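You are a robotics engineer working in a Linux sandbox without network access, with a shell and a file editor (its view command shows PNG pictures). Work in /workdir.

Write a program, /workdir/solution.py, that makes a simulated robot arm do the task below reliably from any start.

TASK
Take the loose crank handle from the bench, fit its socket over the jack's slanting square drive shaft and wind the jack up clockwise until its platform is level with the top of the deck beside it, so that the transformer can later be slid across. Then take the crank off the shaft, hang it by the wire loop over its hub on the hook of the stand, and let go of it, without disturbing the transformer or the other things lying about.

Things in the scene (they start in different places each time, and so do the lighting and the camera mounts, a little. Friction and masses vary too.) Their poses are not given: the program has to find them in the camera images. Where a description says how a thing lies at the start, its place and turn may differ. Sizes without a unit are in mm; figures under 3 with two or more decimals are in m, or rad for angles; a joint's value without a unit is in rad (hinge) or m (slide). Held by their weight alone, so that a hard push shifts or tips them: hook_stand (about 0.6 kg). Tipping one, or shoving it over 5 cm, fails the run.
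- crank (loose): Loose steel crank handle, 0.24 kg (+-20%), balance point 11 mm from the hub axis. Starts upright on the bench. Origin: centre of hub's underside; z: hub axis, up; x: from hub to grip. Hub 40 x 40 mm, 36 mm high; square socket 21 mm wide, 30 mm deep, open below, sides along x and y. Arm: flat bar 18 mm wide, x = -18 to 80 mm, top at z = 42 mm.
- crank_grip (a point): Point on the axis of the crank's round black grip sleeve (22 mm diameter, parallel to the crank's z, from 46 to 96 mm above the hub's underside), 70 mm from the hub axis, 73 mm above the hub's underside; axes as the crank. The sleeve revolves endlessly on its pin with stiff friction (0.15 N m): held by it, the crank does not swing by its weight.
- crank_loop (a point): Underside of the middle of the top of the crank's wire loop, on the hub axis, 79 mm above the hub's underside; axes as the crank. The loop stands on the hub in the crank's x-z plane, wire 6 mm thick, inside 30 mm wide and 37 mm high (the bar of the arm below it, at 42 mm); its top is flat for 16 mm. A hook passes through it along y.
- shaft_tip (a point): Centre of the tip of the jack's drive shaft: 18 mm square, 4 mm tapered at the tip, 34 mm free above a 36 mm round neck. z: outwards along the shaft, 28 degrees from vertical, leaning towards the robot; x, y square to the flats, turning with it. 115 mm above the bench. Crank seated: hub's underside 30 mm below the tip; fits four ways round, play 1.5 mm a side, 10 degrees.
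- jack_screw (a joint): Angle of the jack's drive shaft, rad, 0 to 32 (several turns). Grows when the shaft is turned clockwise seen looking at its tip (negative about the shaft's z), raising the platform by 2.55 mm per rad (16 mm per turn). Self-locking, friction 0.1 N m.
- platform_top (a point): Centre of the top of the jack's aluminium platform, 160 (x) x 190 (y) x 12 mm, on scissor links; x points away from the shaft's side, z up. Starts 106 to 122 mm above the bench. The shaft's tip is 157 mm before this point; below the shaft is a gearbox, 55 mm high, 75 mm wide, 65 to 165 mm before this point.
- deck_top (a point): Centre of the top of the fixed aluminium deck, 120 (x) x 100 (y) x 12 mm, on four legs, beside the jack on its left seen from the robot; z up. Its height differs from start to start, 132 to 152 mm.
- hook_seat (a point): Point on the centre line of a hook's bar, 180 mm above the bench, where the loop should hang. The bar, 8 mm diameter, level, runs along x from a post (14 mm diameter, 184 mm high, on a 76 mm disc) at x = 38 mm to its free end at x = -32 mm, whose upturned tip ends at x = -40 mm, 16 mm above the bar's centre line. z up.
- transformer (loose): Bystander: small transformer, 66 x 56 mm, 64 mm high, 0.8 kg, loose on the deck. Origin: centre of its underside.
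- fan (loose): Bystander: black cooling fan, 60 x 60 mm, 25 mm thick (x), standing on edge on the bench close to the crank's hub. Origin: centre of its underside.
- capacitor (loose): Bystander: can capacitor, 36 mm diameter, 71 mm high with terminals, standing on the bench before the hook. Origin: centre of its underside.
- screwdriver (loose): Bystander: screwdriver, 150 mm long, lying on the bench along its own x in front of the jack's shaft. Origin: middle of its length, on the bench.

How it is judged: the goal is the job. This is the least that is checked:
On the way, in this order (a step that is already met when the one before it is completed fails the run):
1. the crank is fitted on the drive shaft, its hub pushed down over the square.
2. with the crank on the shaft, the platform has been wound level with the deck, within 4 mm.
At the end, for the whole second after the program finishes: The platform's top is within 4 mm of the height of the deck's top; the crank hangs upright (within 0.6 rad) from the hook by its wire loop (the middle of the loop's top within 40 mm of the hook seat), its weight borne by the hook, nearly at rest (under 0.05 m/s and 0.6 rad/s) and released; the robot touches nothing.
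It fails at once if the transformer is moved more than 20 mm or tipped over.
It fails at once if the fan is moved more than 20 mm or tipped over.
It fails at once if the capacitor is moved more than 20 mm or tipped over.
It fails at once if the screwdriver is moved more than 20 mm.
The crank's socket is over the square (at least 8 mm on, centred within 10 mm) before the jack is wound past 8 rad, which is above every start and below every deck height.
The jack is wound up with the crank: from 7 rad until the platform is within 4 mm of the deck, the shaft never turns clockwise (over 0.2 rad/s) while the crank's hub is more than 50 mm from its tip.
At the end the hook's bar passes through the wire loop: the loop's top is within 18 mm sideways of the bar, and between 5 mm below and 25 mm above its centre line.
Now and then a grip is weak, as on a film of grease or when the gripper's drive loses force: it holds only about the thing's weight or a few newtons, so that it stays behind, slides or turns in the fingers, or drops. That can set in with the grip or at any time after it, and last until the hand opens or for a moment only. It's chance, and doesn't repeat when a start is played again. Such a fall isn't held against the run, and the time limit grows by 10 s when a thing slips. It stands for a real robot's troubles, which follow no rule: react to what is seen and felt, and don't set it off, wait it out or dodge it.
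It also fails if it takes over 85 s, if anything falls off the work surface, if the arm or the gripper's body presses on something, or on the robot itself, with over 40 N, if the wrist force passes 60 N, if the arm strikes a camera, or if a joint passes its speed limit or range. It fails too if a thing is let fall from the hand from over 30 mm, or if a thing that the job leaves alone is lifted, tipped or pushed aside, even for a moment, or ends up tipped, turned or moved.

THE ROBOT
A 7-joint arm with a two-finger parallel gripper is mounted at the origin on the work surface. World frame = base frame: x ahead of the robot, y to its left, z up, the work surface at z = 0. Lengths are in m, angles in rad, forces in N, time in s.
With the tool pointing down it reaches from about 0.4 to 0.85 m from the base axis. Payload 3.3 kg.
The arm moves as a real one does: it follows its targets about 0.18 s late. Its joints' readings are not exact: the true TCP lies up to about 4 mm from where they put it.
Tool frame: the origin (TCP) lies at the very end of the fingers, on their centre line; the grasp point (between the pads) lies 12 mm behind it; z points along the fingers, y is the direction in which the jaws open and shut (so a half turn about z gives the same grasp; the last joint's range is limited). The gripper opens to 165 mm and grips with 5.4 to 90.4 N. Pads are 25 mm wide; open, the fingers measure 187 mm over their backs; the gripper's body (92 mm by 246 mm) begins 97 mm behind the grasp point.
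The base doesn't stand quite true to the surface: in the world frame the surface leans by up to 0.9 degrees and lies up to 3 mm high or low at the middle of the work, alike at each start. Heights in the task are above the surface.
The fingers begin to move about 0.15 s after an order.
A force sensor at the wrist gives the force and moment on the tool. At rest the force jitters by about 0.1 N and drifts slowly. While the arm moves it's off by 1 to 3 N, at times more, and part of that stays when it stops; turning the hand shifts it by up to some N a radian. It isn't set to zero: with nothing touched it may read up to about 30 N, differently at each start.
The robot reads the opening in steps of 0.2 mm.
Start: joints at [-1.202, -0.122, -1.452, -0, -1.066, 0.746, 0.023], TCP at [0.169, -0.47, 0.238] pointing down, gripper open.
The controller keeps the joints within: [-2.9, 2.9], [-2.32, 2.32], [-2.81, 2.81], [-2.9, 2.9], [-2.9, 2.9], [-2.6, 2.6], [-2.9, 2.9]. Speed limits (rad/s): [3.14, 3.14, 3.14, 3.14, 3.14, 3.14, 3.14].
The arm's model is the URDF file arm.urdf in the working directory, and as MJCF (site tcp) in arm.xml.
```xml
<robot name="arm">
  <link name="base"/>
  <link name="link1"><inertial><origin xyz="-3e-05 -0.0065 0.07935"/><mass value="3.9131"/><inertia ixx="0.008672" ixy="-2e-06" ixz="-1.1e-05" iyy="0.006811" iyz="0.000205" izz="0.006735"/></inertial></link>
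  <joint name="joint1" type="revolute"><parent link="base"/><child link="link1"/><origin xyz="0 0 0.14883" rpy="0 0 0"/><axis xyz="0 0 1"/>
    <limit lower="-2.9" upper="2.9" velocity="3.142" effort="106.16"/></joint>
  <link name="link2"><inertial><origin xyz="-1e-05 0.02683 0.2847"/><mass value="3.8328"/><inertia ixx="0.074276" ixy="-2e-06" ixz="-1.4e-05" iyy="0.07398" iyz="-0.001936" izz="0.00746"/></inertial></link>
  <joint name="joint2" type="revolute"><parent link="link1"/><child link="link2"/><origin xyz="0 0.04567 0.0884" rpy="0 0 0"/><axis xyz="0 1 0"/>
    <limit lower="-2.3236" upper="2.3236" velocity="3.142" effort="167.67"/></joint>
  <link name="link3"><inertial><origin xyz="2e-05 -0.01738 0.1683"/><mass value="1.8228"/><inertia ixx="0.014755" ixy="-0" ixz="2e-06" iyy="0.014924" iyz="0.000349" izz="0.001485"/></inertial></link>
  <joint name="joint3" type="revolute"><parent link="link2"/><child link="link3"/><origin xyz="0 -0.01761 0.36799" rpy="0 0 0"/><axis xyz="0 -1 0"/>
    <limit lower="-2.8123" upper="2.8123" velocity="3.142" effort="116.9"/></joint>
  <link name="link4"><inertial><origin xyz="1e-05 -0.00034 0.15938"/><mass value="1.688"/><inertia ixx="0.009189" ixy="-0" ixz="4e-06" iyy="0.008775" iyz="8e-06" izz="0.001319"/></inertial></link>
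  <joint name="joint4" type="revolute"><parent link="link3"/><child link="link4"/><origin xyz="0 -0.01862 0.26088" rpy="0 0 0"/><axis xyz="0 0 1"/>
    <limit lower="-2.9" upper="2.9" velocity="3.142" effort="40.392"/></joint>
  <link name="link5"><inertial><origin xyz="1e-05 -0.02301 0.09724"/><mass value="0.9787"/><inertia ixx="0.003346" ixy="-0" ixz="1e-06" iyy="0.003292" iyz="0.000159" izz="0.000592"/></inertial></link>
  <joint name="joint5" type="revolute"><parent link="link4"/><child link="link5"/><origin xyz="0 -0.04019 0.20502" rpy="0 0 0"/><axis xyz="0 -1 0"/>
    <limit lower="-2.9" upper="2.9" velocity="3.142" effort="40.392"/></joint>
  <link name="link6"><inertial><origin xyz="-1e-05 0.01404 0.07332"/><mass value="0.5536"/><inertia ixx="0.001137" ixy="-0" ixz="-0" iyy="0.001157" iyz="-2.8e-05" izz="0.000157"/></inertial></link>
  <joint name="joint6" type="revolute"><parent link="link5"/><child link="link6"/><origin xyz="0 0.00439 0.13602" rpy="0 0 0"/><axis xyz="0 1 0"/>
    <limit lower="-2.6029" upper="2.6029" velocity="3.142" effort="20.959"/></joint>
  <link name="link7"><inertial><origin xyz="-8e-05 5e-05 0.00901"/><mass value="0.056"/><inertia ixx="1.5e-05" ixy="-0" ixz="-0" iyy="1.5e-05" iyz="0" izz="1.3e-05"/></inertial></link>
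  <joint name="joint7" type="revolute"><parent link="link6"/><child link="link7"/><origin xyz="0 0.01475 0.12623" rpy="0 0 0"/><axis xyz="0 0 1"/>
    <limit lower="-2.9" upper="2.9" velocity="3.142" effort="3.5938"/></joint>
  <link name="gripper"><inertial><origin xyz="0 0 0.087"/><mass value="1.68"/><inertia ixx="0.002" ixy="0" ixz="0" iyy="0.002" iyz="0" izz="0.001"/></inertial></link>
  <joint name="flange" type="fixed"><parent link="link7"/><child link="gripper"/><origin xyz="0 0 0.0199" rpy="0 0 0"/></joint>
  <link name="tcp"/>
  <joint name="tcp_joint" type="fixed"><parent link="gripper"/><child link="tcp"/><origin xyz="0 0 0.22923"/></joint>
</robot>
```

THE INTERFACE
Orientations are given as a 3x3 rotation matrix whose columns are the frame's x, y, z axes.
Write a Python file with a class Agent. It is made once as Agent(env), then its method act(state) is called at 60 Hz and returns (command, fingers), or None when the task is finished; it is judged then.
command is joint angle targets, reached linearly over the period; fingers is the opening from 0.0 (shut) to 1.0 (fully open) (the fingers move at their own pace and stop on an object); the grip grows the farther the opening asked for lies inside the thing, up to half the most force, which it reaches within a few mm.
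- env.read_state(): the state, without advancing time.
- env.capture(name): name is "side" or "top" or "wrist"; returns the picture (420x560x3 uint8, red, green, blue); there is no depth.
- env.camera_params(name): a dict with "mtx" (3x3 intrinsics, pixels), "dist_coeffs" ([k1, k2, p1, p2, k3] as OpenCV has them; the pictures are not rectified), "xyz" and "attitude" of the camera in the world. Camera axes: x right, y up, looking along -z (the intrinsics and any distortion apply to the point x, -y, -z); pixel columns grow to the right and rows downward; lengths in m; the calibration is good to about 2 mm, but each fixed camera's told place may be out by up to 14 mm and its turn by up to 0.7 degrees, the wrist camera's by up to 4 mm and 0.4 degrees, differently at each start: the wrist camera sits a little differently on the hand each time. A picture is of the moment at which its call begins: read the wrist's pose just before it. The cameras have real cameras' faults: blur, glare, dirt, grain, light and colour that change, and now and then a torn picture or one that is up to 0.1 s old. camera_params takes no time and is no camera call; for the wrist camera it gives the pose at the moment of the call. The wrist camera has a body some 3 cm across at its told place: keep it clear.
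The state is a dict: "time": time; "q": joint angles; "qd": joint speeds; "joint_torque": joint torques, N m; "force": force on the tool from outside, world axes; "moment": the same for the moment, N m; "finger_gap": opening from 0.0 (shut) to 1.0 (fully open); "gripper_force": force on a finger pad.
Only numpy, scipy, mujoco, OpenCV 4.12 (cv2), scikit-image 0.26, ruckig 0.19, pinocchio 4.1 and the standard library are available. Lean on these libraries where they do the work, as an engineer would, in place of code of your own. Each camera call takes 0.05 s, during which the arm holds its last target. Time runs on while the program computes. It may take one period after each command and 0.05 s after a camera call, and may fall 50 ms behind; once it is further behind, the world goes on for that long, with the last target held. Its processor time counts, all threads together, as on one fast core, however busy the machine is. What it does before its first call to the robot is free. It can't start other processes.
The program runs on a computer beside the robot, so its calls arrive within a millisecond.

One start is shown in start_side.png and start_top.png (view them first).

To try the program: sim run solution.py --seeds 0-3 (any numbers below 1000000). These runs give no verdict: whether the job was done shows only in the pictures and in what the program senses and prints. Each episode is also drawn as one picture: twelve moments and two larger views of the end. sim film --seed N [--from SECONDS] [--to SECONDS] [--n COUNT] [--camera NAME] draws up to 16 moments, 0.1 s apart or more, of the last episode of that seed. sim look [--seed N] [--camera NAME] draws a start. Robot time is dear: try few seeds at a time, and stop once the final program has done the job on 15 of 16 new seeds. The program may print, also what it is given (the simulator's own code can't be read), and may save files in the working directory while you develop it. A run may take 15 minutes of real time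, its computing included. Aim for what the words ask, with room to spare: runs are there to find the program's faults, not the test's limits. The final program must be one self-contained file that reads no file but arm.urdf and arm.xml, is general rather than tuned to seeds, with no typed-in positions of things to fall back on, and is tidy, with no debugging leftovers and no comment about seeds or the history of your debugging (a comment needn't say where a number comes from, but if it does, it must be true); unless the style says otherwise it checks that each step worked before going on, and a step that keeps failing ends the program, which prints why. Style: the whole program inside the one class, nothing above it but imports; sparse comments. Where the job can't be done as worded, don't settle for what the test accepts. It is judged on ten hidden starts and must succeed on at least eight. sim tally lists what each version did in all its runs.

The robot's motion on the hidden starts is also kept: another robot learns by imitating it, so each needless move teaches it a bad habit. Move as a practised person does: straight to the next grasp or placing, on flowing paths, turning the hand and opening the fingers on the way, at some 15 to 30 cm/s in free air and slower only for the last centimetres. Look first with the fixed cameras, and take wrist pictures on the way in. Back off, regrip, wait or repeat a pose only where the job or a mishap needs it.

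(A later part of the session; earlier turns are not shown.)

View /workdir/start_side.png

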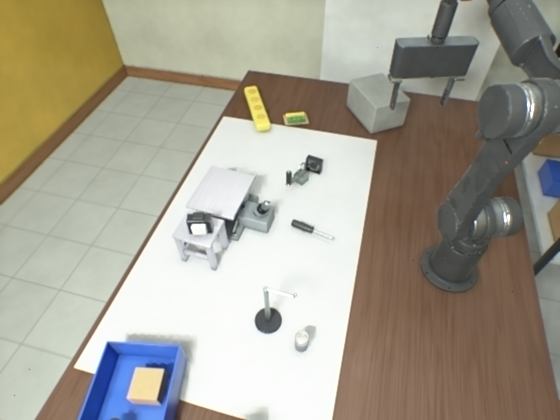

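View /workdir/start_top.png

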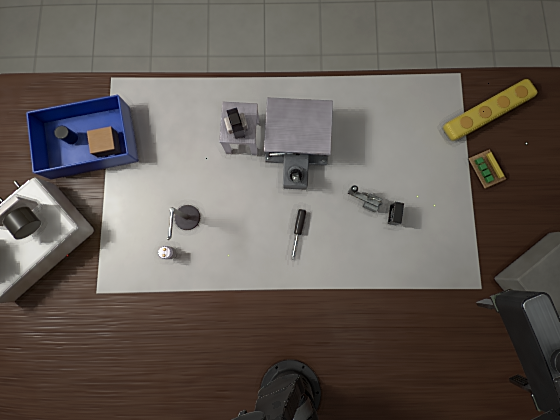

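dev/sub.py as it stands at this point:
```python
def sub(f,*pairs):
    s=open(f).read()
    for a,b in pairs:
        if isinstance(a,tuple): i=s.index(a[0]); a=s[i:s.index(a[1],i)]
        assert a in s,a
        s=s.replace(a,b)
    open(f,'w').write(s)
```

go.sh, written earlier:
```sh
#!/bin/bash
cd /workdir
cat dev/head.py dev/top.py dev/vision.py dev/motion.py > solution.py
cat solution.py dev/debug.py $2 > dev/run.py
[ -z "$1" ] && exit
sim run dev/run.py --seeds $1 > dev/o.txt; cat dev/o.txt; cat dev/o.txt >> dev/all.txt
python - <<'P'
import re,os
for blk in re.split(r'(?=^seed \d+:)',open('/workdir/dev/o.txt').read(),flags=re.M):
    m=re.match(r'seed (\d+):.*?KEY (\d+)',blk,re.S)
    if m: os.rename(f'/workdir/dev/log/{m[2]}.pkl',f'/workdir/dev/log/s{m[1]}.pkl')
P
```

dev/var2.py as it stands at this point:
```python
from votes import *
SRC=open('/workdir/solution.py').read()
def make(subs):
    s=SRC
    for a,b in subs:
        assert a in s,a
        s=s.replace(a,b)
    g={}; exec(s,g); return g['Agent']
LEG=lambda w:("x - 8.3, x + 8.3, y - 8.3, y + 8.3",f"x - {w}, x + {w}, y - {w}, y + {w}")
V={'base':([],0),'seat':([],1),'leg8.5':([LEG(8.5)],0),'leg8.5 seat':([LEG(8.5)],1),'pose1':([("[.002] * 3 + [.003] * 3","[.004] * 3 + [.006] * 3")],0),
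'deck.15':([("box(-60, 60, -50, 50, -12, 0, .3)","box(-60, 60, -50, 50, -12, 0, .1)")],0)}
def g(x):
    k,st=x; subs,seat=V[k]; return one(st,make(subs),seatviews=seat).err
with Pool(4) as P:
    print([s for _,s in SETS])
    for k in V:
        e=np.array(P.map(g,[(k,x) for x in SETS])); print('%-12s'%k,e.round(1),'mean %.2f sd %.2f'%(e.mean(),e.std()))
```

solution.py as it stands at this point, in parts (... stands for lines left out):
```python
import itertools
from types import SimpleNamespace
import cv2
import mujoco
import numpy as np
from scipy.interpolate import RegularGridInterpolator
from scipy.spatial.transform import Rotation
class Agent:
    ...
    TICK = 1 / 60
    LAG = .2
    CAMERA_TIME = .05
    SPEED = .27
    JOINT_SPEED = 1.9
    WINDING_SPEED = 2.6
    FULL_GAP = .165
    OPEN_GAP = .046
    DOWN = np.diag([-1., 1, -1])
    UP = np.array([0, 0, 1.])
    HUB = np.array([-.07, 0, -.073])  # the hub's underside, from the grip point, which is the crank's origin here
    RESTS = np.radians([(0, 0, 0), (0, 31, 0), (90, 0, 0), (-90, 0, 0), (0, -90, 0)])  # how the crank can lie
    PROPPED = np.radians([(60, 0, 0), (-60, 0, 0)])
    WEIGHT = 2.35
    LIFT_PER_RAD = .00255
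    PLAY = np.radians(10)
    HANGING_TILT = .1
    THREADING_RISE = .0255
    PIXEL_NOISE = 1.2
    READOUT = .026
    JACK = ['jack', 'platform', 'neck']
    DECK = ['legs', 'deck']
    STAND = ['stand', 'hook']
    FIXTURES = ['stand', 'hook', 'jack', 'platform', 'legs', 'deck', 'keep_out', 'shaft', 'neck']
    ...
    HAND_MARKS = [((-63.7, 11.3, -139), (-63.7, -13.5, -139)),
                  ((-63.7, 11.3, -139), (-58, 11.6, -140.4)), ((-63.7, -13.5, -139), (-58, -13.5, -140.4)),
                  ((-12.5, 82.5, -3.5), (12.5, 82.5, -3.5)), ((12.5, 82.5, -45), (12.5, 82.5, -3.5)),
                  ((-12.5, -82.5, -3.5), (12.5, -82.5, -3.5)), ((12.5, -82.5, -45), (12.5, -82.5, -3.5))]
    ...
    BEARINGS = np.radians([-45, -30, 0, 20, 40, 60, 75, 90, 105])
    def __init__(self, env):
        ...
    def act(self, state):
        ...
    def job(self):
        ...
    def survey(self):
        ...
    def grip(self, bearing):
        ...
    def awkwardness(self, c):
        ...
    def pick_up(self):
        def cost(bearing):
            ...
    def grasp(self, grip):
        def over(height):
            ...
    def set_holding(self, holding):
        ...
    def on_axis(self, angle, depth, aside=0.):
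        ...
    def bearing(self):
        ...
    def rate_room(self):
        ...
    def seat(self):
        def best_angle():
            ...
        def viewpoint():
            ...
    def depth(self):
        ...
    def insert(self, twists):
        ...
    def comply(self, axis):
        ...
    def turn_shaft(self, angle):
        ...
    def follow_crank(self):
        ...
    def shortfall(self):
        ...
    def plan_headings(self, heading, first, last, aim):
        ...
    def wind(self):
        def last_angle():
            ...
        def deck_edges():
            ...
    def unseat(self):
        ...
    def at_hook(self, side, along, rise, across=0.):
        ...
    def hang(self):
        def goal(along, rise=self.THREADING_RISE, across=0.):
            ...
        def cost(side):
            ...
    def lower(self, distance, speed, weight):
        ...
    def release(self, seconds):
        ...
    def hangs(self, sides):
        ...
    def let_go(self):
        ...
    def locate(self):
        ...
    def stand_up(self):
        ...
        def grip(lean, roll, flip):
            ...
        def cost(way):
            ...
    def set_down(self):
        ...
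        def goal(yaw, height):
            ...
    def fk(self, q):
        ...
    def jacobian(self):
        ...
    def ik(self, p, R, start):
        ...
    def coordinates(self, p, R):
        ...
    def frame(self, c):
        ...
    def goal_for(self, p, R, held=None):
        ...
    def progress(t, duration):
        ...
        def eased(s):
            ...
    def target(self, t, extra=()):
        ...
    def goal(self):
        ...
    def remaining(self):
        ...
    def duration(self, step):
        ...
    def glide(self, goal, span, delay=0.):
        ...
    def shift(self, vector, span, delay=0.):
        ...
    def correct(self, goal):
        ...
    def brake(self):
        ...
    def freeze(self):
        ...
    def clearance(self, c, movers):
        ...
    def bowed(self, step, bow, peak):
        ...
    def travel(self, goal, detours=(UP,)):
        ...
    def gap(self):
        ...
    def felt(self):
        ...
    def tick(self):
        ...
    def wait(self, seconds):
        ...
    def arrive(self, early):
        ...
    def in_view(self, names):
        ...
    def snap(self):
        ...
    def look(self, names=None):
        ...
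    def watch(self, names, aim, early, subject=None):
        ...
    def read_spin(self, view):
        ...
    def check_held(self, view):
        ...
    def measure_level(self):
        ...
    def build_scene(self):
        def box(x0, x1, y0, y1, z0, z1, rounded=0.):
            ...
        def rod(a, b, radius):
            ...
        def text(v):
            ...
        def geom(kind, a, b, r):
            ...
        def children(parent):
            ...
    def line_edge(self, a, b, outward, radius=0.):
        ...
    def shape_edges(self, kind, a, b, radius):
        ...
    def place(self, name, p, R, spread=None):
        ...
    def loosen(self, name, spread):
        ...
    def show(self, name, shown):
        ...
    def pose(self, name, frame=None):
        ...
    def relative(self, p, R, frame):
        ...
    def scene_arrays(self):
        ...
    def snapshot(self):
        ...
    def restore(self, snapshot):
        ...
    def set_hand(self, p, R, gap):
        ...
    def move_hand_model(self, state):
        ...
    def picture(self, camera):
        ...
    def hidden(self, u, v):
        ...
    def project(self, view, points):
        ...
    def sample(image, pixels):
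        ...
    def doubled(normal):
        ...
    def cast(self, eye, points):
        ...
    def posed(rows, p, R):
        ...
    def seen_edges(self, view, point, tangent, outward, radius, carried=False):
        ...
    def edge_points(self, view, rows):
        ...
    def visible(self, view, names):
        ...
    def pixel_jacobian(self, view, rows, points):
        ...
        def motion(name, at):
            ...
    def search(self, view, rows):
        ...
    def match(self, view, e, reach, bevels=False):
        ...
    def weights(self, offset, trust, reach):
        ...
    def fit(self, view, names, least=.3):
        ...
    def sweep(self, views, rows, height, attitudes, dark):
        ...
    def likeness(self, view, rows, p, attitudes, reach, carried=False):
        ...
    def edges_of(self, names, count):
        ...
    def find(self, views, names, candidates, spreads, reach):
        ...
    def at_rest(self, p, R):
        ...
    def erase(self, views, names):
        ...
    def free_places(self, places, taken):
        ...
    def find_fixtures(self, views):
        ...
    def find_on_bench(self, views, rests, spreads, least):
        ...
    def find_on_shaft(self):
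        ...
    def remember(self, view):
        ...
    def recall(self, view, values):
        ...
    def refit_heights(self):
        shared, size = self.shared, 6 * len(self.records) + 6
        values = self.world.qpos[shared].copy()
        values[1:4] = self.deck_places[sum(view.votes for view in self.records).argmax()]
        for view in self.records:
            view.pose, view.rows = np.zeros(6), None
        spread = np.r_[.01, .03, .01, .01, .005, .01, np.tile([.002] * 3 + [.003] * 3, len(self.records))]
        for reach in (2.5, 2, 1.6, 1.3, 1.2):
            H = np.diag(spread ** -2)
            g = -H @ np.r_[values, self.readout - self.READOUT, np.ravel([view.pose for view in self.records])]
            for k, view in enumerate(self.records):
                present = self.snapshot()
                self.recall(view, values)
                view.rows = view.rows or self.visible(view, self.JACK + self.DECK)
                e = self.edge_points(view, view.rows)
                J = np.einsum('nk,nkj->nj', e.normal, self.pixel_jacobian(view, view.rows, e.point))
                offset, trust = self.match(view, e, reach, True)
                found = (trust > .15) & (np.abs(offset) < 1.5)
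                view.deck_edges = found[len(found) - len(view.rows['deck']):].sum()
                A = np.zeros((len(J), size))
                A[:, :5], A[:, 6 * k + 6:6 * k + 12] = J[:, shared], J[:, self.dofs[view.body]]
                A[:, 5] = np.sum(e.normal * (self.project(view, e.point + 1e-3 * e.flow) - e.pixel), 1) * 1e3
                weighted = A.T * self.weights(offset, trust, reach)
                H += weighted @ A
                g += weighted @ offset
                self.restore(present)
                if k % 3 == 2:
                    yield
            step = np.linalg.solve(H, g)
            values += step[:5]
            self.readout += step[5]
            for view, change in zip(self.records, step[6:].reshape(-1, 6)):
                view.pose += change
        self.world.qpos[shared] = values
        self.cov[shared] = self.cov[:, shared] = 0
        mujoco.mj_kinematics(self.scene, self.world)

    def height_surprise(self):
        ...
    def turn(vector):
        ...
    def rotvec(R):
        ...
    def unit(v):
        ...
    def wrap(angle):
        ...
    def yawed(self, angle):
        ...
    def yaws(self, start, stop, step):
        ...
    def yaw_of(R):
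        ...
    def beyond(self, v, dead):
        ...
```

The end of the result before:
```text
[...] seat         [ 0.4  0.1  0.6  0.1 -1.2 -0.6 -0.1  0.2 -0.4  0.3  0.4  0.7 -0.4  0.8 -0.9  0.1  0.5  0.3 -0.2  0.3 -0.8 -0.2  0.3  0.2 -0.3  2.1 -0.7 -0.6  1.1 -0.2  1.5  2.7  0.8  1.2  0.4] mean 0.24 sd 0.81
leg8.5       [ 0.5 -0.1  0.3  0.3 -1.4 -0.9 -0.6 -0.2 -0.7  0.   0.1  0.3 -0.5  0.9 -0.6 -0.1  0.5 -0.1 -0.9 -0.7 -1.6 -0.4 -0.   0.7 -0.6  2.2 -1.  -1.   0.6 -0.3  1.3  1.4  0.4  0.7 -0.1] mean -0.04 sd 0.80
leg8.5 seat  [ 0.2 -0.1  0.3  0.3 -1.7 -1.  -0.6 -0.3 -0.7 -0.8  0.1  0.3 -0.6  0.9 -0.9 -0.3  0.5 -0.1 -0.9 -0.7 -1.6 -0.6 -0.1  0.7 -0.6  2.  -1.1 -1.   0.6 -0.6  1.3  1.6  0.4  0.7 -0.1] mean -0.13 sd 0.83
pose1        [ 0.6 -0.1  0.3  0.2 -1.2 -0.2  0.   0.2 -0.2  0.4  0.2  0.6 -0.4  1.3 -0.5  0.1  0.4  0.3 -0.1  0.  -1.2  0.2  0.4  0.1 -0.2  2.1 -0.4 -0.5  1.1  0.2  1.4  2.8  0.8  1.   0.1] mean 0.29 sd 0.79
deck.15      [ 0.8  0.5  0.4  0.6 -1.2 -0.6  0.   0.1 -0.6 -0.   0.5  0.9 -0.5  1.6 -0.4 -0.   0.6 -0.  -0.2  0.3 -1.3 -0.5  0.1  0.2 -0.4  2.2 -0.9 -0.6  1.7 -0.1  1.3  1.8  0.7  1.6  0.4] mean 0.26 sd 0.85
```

```bash
cd /workdir/dev && export OPENBLAS_NUM_THREADS=1; sed -i 's/x - 8.3, x + 8.3, y - 8.3, y + 8.3/x - 8.5, x + 8.5, y - 8.5, y + 8.5/' vision.py && ./go.sh && python - <<'E'
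s=open('var2.py').read()
i=s.index("V={"); j=s.index("def g(")
s=s[:i]+'''R=lambda r:("for reach in (2.5, 2, 1.6, 1.3, 1.2):","for reach in %s:"%(r,))
V={'it8':([R((3,3,2.5,2,1.6,1.3,1.2,1.2))],0),'it6':([R((3.5,3,2.5,2,1.5,1.2))],0),'it6w':([R((3,3,2.5,2,2,2))],0)}
'''+s[j:]+'''
a=one((L5,304)); print(a.hist); show(a,'dev/a.png')
'''
open('var3.py','w').write(s)
E
python var3.py
```

View /workdir/dev/a.png

```text
[1, 2, 3, 6, 7, 8, 9, 10, 11, 12, 3, 4, 5, 6, 7, 13, 14, 15, 100, 101, 102, 103, 104, 105, 107, 204, 8, 300, 301, 302, 303, 304, 305, 306, 307]
it8          [ 0.4 -0.1  0.2  0.3 -1.4 -0.7 -0.6 -0.3 -0.7 -0.5  0.3  0.2 -0.5  0.9 -0.6 -0.1  0.4 -0.2 -0.9 -0.6 -1.6 -0.4  0.   0.6 -0.5  1.3 -0.8 -1.   0.1 -0.3  1.3  0.9  0.4  0.6 -0.1] mean -0.12 sd 0.68
it6          [ 0.4 -0.1  0.3  0.4 -1.4 -0.7 -0.5 -0.3 -0.6 -0.7  0.3  0.5 -0.5  1.  -0.4 -0.1  0.4 -0.1 -0.9 -0.6 -1.6 -0.4 -0.   0.7 -0.5  1.4 -0.8 -0.9  0.3 -0.3  1.3  1.2  0.4  0.7 -0.1] mean -0.07 sd 0.72
it6w         [ 0.5 -0.   0.3  0.5 -1.4 -0.3 -0.4 -0.1 -0.4 -1.   0.3  0.7 -0.4  1.2 -0.6 -0.2  0.4  0.1 -0.8 -0.7 -1.5 -0.3 -0.1  0.7 -0.3  1.4 -0.5 -0.7  0.4 -0.3  1.5  1.3  0.5  0.8 -0. ] mean 0.02 sd 0.72
[7.67849266 3.03745823 2.79004321 2.71663986 2.40733782 1.35593462]
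```

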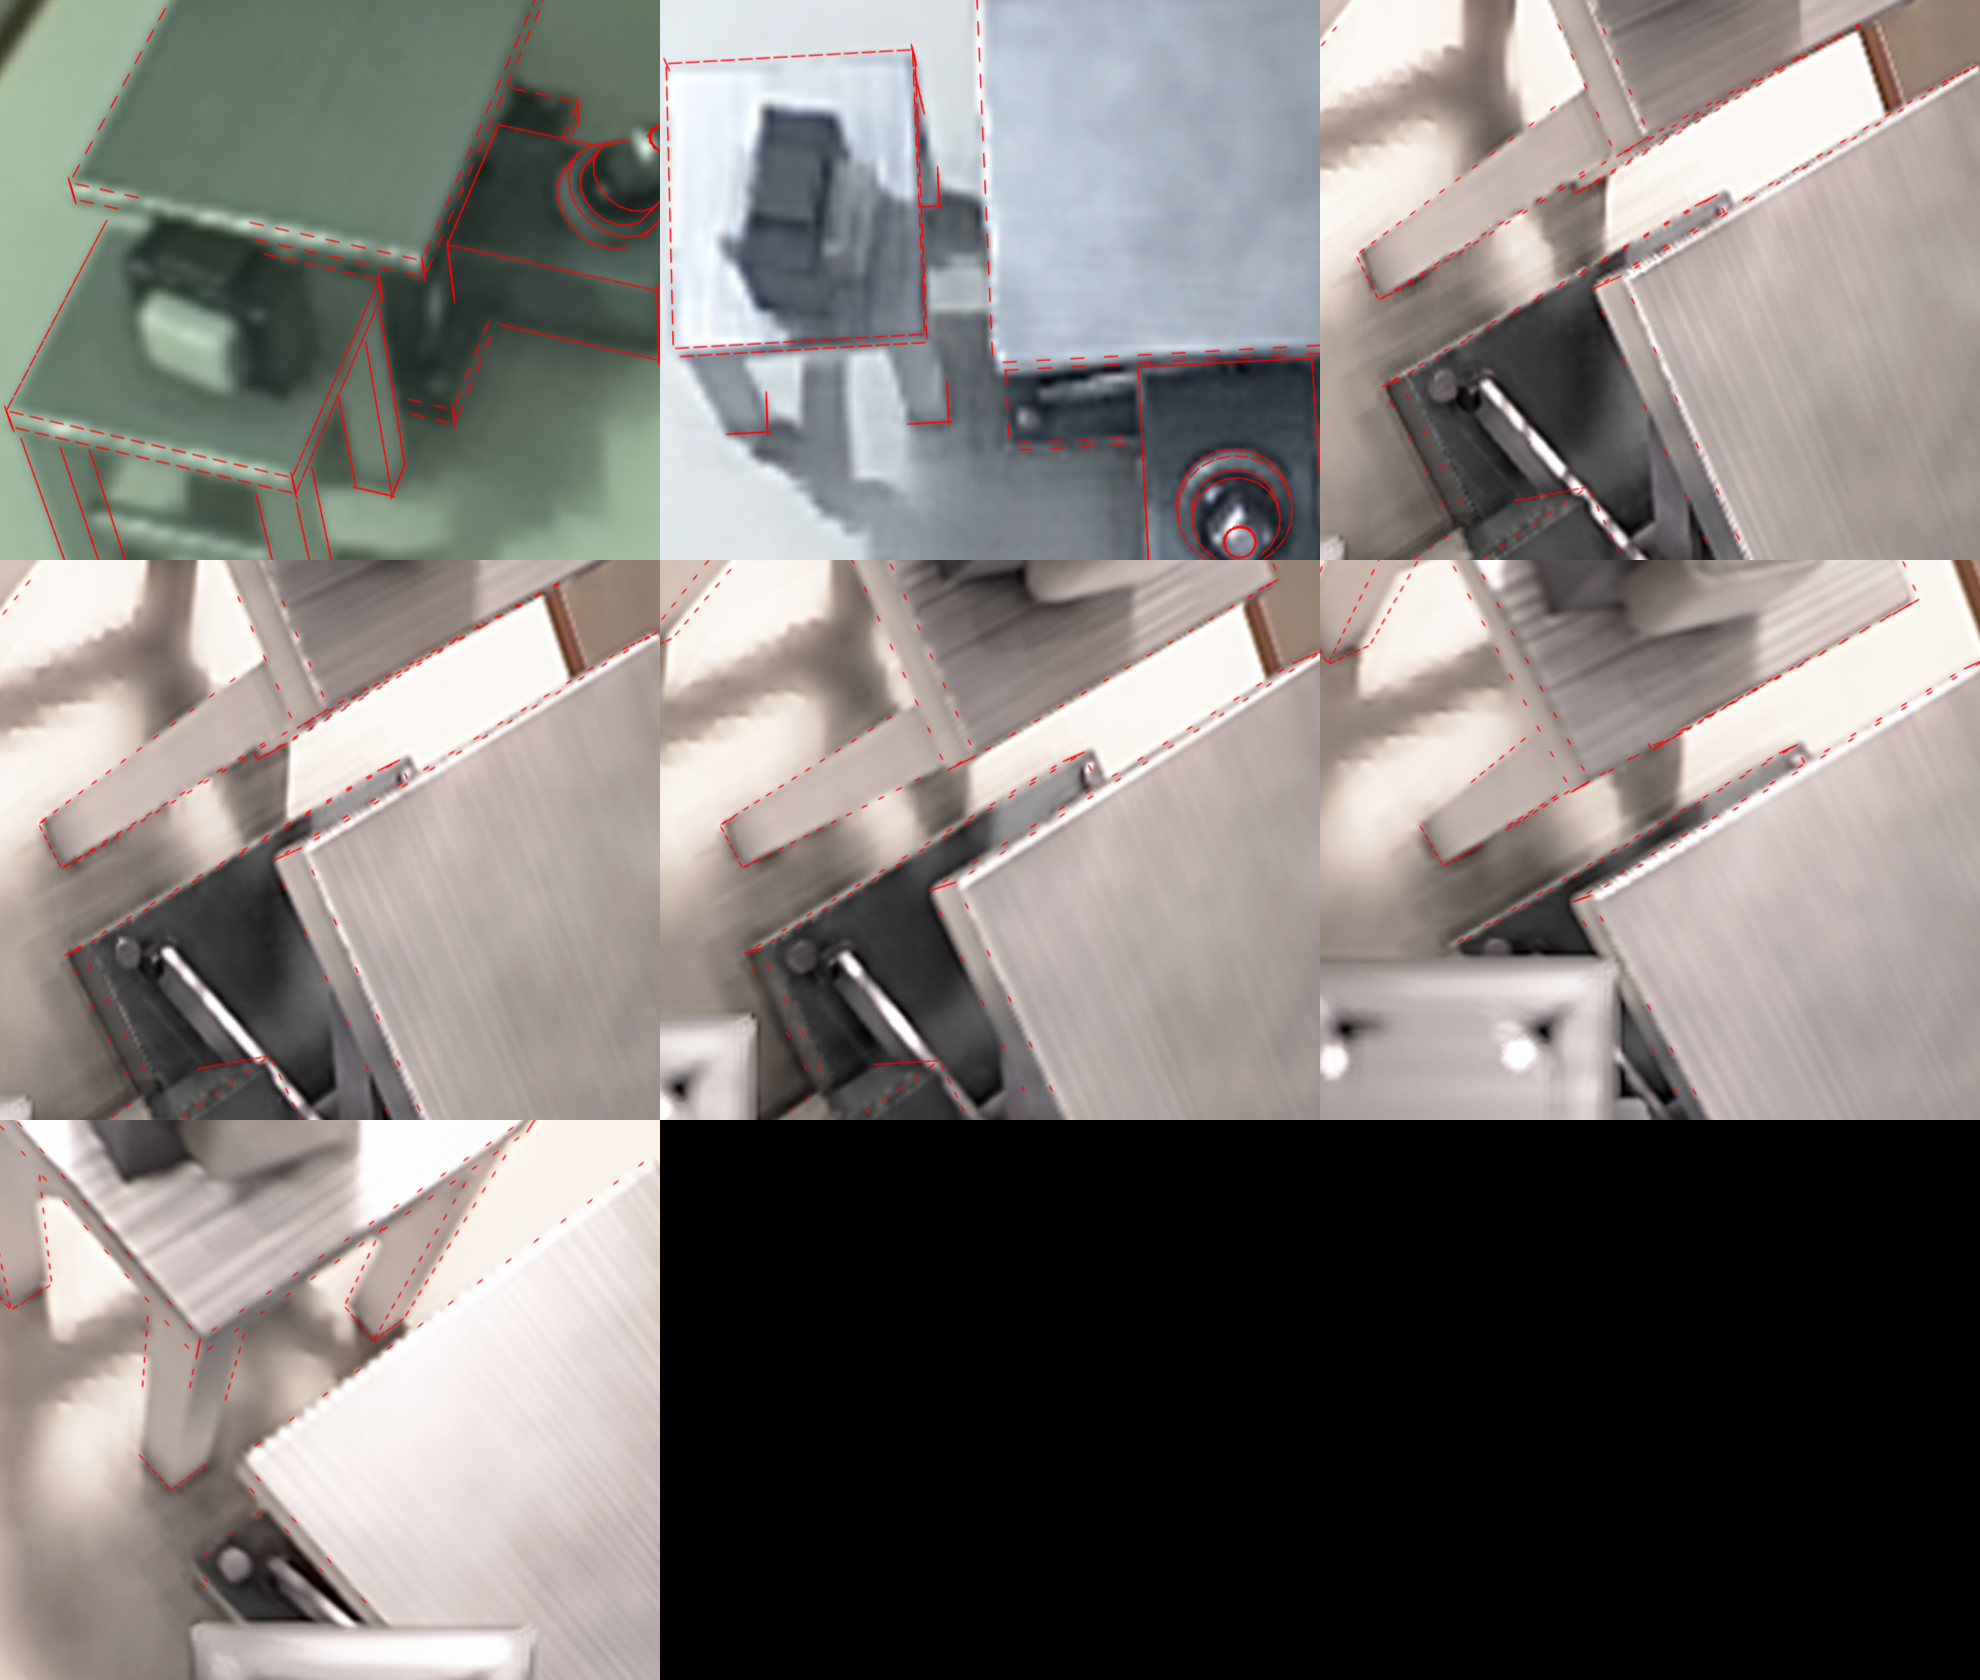

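```bash
cd /workdir/dev && export OPENBLAS_NUM_THREADS=1; python - <<'E'
from sub import sub
sub('vision.py',("for reach in (2.5, 2, 1.6, 1.3, 1.2):","for reach in (3, 3, 2.5, 2, 1.6, 1.3, 1.2, 1.2):"),("if k % 3 == 2:","if k % 5 == 0:"))
E
./go.sh; python dry.py 400 2000 | grep -v "held', 'jack\|held', 'platform"; sed -n '/# ---- motion/,/# ---- scene model/p' ../solution.py; sed -n '/# ---- heights/,/# ---- geometry/p' ../solution.py; grep -n '#\|"""' ../solution.py | wc -l
```

```text
not done []
hidden hub [2079, 2288, 2333, 2383]
t [17.917 21.817 24.402 25.6  ] 379
cpu [0.007 0.045 0.09  0.141] 209
qlim [0.745 0.804 0.884 0.94 ] 273
err [0. 0. 0. 0.] 223
path [1.811 2.621 3.153 3.395] 39
turn [ 2.482  6.315  8.803 10.27 ] 378
deck [ 97. 137. 186. 266.] 216
final bearing [-97.   -78.02 -65.   -61.  ] 79
hangview [0.31 0.52 0.54 0.55] 79
max hook [0.93 0.96 1.   1.  ] 230
min crank [0.26 0.29 0.4  0.55] 270
min held [0.35 0.38 0.42 0.5 ] 79
min jack [0.15 0.16 0.18 0.22] 83
min stand [0.05 0.27 0.64 0.88] 323
minus q3 [-0.85 -0.83 -0.83 -0.8 ] 366
minus q5 [-0.39 -0.38  0.    0.  ] 193
minus q7 [-0.94 -0.91 -0.84 -0.6 ] 273
spin [1. 2. 2. 3.] 11
('pick_up', 'hand', 'hook') [22. 24. 27. 27. 27. 27.] [310 200 250 107 372  96] n<15: 0
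('pick_up', 'palm', 'deck') [16. 22. 23. 24. 24. 24.] [343 372 305 379 314 219] n<15: 0
('pick_up', 'palm', 'keep_out') [-24.   1.   4.  17.  19.  19.] [314 343 347  76 293 178] n<15: 3
('seat', 'hand', 'hook') [14. 24. 26. 26. 35. 41.] [273  94  11  60 333  21] n<15: 1
('seat', 'hand', 'stand') [10. 19. 19. 23. 34. 39.] [273  11  60 333  93  21] n<15: 1
('seat', 'held', 'hook') [19. 27. 37. 42. 46. 46.] [273  11  94  60 178 333] n<15: 0
('seat', 'held', 'stand') [13. 21. 35. 35. 42. 44.] [273  11  60 333 178  62] n<15: 1
('seat', 'palm', 'deck') [16. 22. 23. 23. 23. 24.] [343 372 305 379 314 219] n<15: 0
('seat', 'palm', 'hook') [22. 25. 28. 29. 30. 30.] [109  60  34  75  94  93] n<15: 0
('seat', 'palm', 'keep_out') [ 1.  4. 17. 19. 19. 20.] [343 347  76 293 178  66] n<15: 2
('seat', 'palm', 'stand') [21. 25. 26. 26. 29. 29.] [109  60  11 391  93 245] n<15: 0
('wind', 'hand', 'hook') [ 1. 23. 25. 25. 37. 37.] [273  94 296 303 288 295] n<15: 1
('wind', 'hand', 'platform') [-46. -31.  29.  29.  30.  30.] [381 144  14  81  70 107] n<15: 2
('wind', 'hand', 'stand') [-3. 18. 20. 23. 29. 29.] [273 296 303  94 333 209] n<15: 1
('wind', 'held', 'stand') [15. 31. 31. 36. 41. 45.] [273 303  94 288 296 209] n<15: 1
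('wind', 'palm', 'hook') [-2.  7. 12. 18. 19. 20.] [273 296 333 335 303 132] n<15: 3
('wind', 'palm', 'stand') [ 8. 11. 18. 21. 21. 23.] [335 333 296  93 109 336] n<15: 2
    # ---- motion: the hand's path is a sum of smooth, overlapping strokes ----

    def fk(self, q):
        self.joints.qpos[:] = q
        mujoco.mj_kinematics(self.arm, self.joints)
        return self.joints.site_xpos[0].copy(), self.joints.site_xmat[0].reshape(3, 3).copy()

    def jacobian(self):
        J = np.zeros((6, 7))
        mujoco.mj_comPos(self.arm, self.joints)
        mujoco.mj_jacSite(self.arm, self.joints, J[:3], J[3:], 0)
        return J

    def ik(self, p, R, start):
        q, posture = start.copy(), np.array([0, 0, 0, 0, 1., 1, 0])
        for _ in range(3):
            at, axes = self.fk(q)
            J = np.vstack([self.jacobian(), posture])
            error = np.r_[p - at, self.rotvec(R @ axes.T), -.32 - posture @ q]
            q += np.linalg.solve(J.T @ J + 1e-5 * np.eye(7), J.T @ error)
        return np.clip(q, *(self.arm.jnt_range.T * .985))

    def coordinates(self, p, R):
        """A hand pose as position, tilt and heading; the heading is unwrapped to suit the last joint."""
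        tilt = self.unit(np.cross(-self.UP, R[:, 2])) * np.arccos(np.clip(-R[2, 2], -1, 1))
        azimuth = np.arctan2(p[1], p[0])
        return np.r_[p, tilt[:2], azimuth + self.wrap(self.yaw_of(self.turn(-tilt) @ R @ self.DOWN) - azimuth)]

    def frame(self, c):
        return c[:3], self.turn([c[3], c[4], 0]) @ self.yawed(c[5]) @ self.DOWN

    def goal_for(self, p, R, held=None):
        """Where to send the hand so that the crank comes to the pose p, R."""
        offset, axes = held or self.pose('held', 'hand')
        hand, error = R @ axes.T, self.world.qpos[self.dofs['arm_error']]
        return self.coordinates(p - hand @ offset - error[:3], self.turn(-error[3:]) @ hand)

    @staticmethod
    def progress(t, duration):
        ramp, t = min(duration / 2, .6), min(max(t, 0), duration)

        def eased(s):
            return s - ramp / 2 if s > ramp else s / 2 - ramp / (2 * np.pi) * np.sin(np.pi * s / ramp)

        return eased(t) / (duration - ramp) if 2 * t < duration else 1 - eased(duration - t) / (duration - ramp)

    def target(self, t, extra=()):
        return self.origin + sum(step * self.progress(t - start, span) for start, span, step in [*self.strokes, *extra])

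    def goal(self):
        return self.target(np.inf)

    def remaining(self):
        return max((start + span for start, span, _ in self.strokes), default=self.clock - 1) - self.clock

    def duration(self, step):
        length = max(np.linalg.norm(step[:3]) / self.SPEED, np.linalg.norm(step[3:]) / 1.4)
        return length + .6 if length > .6 else max(.3, 2 * np.sqrt(.6 * length))

    def glide(self, goal, span, delay=0.):
        self.origin = self.origin + sum(step for start, length, step in self.strokes if start + length < self.clock)
        self.strokes = [s for s in self.strokes if s[0] + s[1] >= self.clock]
        self.strokes.append((self.clock + delay, span, goal - self.goal()))

    def shift(self, vector, span, delay=0.):
        self.glide(self.goal() + np.r_[vector, 0, 0, 0], span, delay)

    def correct(self, goal):
        self.glide(goal, max(self.remaining(), self.duration(goal - self.goal())))

    def brake(self):
        here = self.target(self.clock)
        step = (self.target(self.clock + self.TICK) - here) / self.TICK * .2
        self.origin, self.strokes = here - step / 2, [(self.clock - .2, .4, step)]

    def freeze(self):
        self.origin, self.strokes = self.coordinates(*self.fk(self.state['q'])), []

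    def clearance(self, c, movers):
        saved = self.snapshot()
        self.set_hand(*self.frame(c), .022 if self.holding else self.OPEN_GAP)
        # An exact zero is no answer: MuJoCo now and then gives it for boxes that are far apart.
        gap = min(mujoco.mj_geomDistance(self.scene, self.world, a, b, .05, None) or .05
                  for mover in movers for a in self.geoms[mover] for name in self.FIXTURES for b in self.geoms[name])
        self.restore(saved)
        return gap

    def bowed(self, step, bow, peak):
        """Strokes for a step whose path bulges out and back, slow enough to keep to the travelling speed."""
        span = self.duration(step)
        while True:
            plan = [(0, span, step), (0, (peak + .05) * span, bow), ((peak - .05) * span, (1.05 - peak) * span, -bow)]
            path = [sum(d[:3] * self.progress(t - start, length) for start, length, d in plan)
                    for t in np.linspace(0, span, 13)]
            speed = np.linalg.norm(np.diff(path, axis=0), axis=1).max() * 12 / span
            if speed < 1.08 * self.SPEED:
                return [(self.clock + start, length, d) for start, length, d in plan], span
            span *= max(1.05, np.sqrt(speed / self.SPEED))

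    def travel(self, goal, detours=(UP,)):
        """Head for a goal, bowing the path as little as will keep hand and crank clear of the fixtures."""
        movers = ['hand', 'palm'] + ['held'] * self.holding
        step, best = goal - self.goal(), (-np.inf, None)
        needed = min(.025, self.clearance(goal, movers) - .004, self.clearance(self.goal(), movers) - .004)
        moments = list(np.linspace(.1, .95, 24))
        bows = itertools.product((.03, .06, .09, .13, .18), detours, (.5, .65, .35))
        for size, direction, peak in [(0, self.UP, .5), *bows]:
            plan, span = self.bowed(step, np.r_[size * direction, 0, 0, 0], peak)
            gap = np.inf
            for u in list(moments):
                gap = min(gap, self.clearance(self.target(self.clock + u * span, plan), movers))
                if gap < min(best[0] + .003, needed):
                    moments.insert(0, moments.pop(moments.index(u)))
                    break
            else:
                best = gap, plan
                if gap >= needed:
                    break
        if best[0] < min(.008, needed):
            raise RuntimeError('there is no clear path for the hand')
        self.strokes += best[1]

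    def gap(self):
        return self.state['finger_gap'] * self.FULL_GAP

    def felt(self):
        return self.force - self.tare

    def tick(self):
        yield
        if self.holding and self.gap() < .017:
            raise InterruptedError('the crank has left the fingers')
        if self.holding and self.on_shaft and self.state['gripper_force'] < 12:
            raise InterruptedError('the grip has gone slack')

    def wait(self, seconds):
        until = self.clock + seconds
        while self.clock < until:
            yield from self.tick()

    def arrive(self, early):
        while self.remaining() > early:
            yield from self.tick()

    # ---- looking with the wrist camera ----

    def in_view(self, names):
        """The share of these bodies' near-side edges that the wrist camera would see now."""
        saved = self.snapshot()
        self.set_hand(*self.fk(self.state['q']), self.gap())
        facing = self.edge_points(self.lens, {name: self.edges[name] for name in names}).front.sum()
        count = sum(map(len, self.visible(self.lens, names).values()))
        self.restore(saved)
        return count / max(facing, 1)

    def snap(self):
        """A picture on the move. The target stands still meanwhile, so it is led a little before and after."""
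        self.lead = self.CAMERA_TIME / 2
        yield from self.tick()
        self.lead = self.CAMERA_TIME / 2
        return self.picture('wrist')

    def look(self, names=None):
        view = yield from self.snap()
        if self.holding and self.in_view(['held']) > .2:
            yield from self.check_held(view)
        if names is None:
            return 0.
        share = yield from self.fit(view, names)
        if names is self.JACK and share > .35:
            self.read_spin(view)
        return share

    def watch(self, names, aim, early, subject=None):
        """Take pictures on the last of the way, and steer by them. Returns whether they showed the thing."""
        seen, misses, due = False, 0, self.clock
        while self.remaining() > early or not seen and misses < 5:
            if self.clock >= due and self.remaining() < early + 1.3:
                due = self.clock + .08
                if self.in_view(subject or names) > .4 or self.remaining() < -self.LAG:
                    due = self.clock + (.35 if self.remaining() > early else .1)
                    if (yield from self.look(names)) > .35:
                        seen, due = True, due if self.remaining() > early + .45 else np.inf
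                        self.correct(aim())
                    elif not seen and self.remaining() < early:
                        misses += 1
                        self.loosen(names[0], [4, 4, 1, 0, 0, 3])
            yield from self.tick()
        return seen

    def read_spin(self, view):
        if self.in_view(['shaft']) > .6:
            p, R = self.pose('neck')
            scores = self.likeness(view, self.edges['shaft'], p, R @ self.yaws(0, 90, 2), 1)
            self.spin_votes += (scores - scores.mean()) * (.35 / np.linalg.norm(p - self.pose('wrist')[0])) ** 2
            smooth = sum(np.roll(self.spin_votes, k) for k in range(-2, 3))
            self.place('shaft', np.zeros(3), self.yawed(np.radians(2 * smooth.argmax())), [0] * 6)

    def check_held(self, view):
        """Follow the crank in the fingers, also when it has slid or swung; give it up when the hold is too poor."""
        self.loosen('held', [.3, .1, .3, .3, .3, .4])
        p, R = self.pose('held', 'hand')
        share = yield from self.fit(view, ['held'], .35)
        if share < .55:
            before, cov = self.snapshot(), self.cov.copy()
            tries = [(p + drop * R[:, 2], self.turn([0, swing, 0]) @ R)
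                     for drop in np.arange(-.033, .011, .003) for swing in np.radians(np.arange(-48, 49, 4))]
            places, attitudes = map(np.array, zip(*tries))
            at, hand = self.pose('hand')
            scores = self.likeness(view, self.edges_of(['held'], 100), at + places @ hand.T, hand @ attitudes, 1, True)
            best = np.argmax(scores - 2 * np.linalg.norm(places - p, axis=1))
            self.place('held', *tries[best], [4, 2, 2.5, 4, 4, 5])
            yield from self.fit(view, ['held'])
            self.loosen('held', [2, 0, 1.5, 2, 2, 2])
            if (yield from self.fit(view, ['held'])) > max(share + .15, .48):
                share = 1.
            else:
                self.restore(before)
                self.cov = cov
        self.unseen = 0 if share >= .35 else self.unseen + 1
        if self.unseen >= 3:
            raise InterruptedError('the crank cannot be seen in the fingers')
        if self.unseen:
            return (yield from self.check_held((yield from self.snap())))
        p, R = self.pose('held', 'hand')
        if np.linalg.norm(p - self.gripped[0]) > .02 or R[:, 2] @ self.gripped[1][:, 2] < np.cos(.3):
            raise InterruptedError('the crank has slipped in the fingers')

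    def measure_level(self):
        view = yield from self.snap()
        if (yield from self.fit(view, self.JACK)) > .35:
            self.remember(view)
            yield from self.refit_heights()

    # ---- scene model: every body has six joints, which a Kalman filter estimates ----
    # ---- heights: platform and deck are fitted to all their pictures at once ----

    def remember(self, view):
        """Keep a picture, with its votes on where the deck is."""
        view.scene, view.deck_edges = self.snapshot(), 0
        view.body = 'shake' if view.camera == 'wrist' else view.camera
        rows = self.visible(view, self.DECK)
        e = self.edge_points(view, rows)
        J = self.pixel_jacobian(view, rows, e.point)[..., self.shared[1:4]]
        moves = self.deck_places - self.world.qpos[self.shared[1:4]]
        pixels = (moves @ J.reshape(-1, 3).T).reshape(len(moves), -1, 2) + e.pixel
        # The deck's top edges show best; the brushed texture beside them is filtered out.
        wanted = self.doubled(e.normal) * np.r_[np.ones(len(rows['legs'])), 1 + (rows['deck'][:, 2] > -.001)][:, None]
        lines = cv2.GaussianBlur(view.lines, (0, 0), 1) - cv2.GaussianBlur(view.lines, (0, 0), 4)
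        view.votes = self.sample(lines, pixels).reshape(len(moves), -1) @ wanted.ravel()
        self.records.append(view)

    def recall(self, view, values):
        self.restore(view.scene)
        self.world.qpos[self.shared] = values
        self.world.qpos[self.dofs[view.body]] += view.pose
        mujoco.mj_kinematics(self.scene, self.world)

    def refit_heights(self):
        shared, size = self.shared, 6 * len(self.records) + 6
        values = self.world.qpos[shared].copy()
        values[1:4] = self.deck_places[sum(view.votes for view in self.records).argmax()]
        for view in self.records:
            view.pose, view.rows = np.zeros(6), None
        spread = np.r_[.01, .03, .01, .01, .005, .01, np.tile([.002] * 3 + [.003] * 3, len(self.records))]
        for reach in (3, 3, 2.5, 2, 1.6, 1.3, 1.2, 1.2):
            H = np.diag(spread ** -2)
            g = -H @ np.r_[values, self.readout - self.READOUT, np.ravel([view.pose for view in self.records])]
            for k, view in enumerate(self.records):
                present = self.snapshot()
                self.recall(view, values)
                view.rows = view.rows or self.visible(view, self.JACK + self.DECK)
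                e = self.edge_points(view, view.rows)
                J = np.einsum('nk,nkj->nj', e.normal, self.pixel_jacobian(view, view.rows, e.point))
                offset, trust = self.match(view, e, reach, True)
                found = (trust > .15) & (np.abs(offset) < 1.5)
                view.deck_edges = found[len(found) - len(view.rows['deck']):].sum()
                A = np.zeros((len(J), size))
                A[:, :5], A[:, 6 * k + 6:6 * k + 12] = J[:, shared], J[:, self.dofs[view.body]]
                A[:, 5] = np.sum(e.normal * (self.project(view, e.point + 1e-3 * e.flow) - e.pixel), 1) * 1e3
                weighted = A.T * self.weights(offset, trust, reach)
                H += weighted @ A
                g += weighted @ offset
                self.restore(present)
                if k % 5 == 0:
                    yield
            step = np.linalg.solve(H, g)
            values += step[:5]
            self.readout += step[5]
            for view, change in zip(self.records, step[6:].reshape(-1, 6)):
                view.pose += change
        self.world.qpos[shared] = values
        self.cov[shared] = self.cov[:, shared] = 0
        mujoco.mj_kinematics(self.scene, self.world)

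    def height_surprise(self):
        """How far the side camera sees the platform from its reckoned height, if that is plainly wrong."""
        view, (p, R) = self.picture('side'), self.pose('platform')
        offsets = np.arange(-.046, .011, .002)
        scores = self.likeness(view, self.visible(view, ['platform'])['platform'], p + offsets[:, None] * R[:, 2],
                               np.tile(R, (len(offsets), 1, 1)), 0)
        plain = scores.max() > .3 and scores[np.abs(offsets) < .005].max() < .5 * scores.max()
        return offsets[scores.argmax()] if plain else 0.

    # ---- geometry ----
64
```

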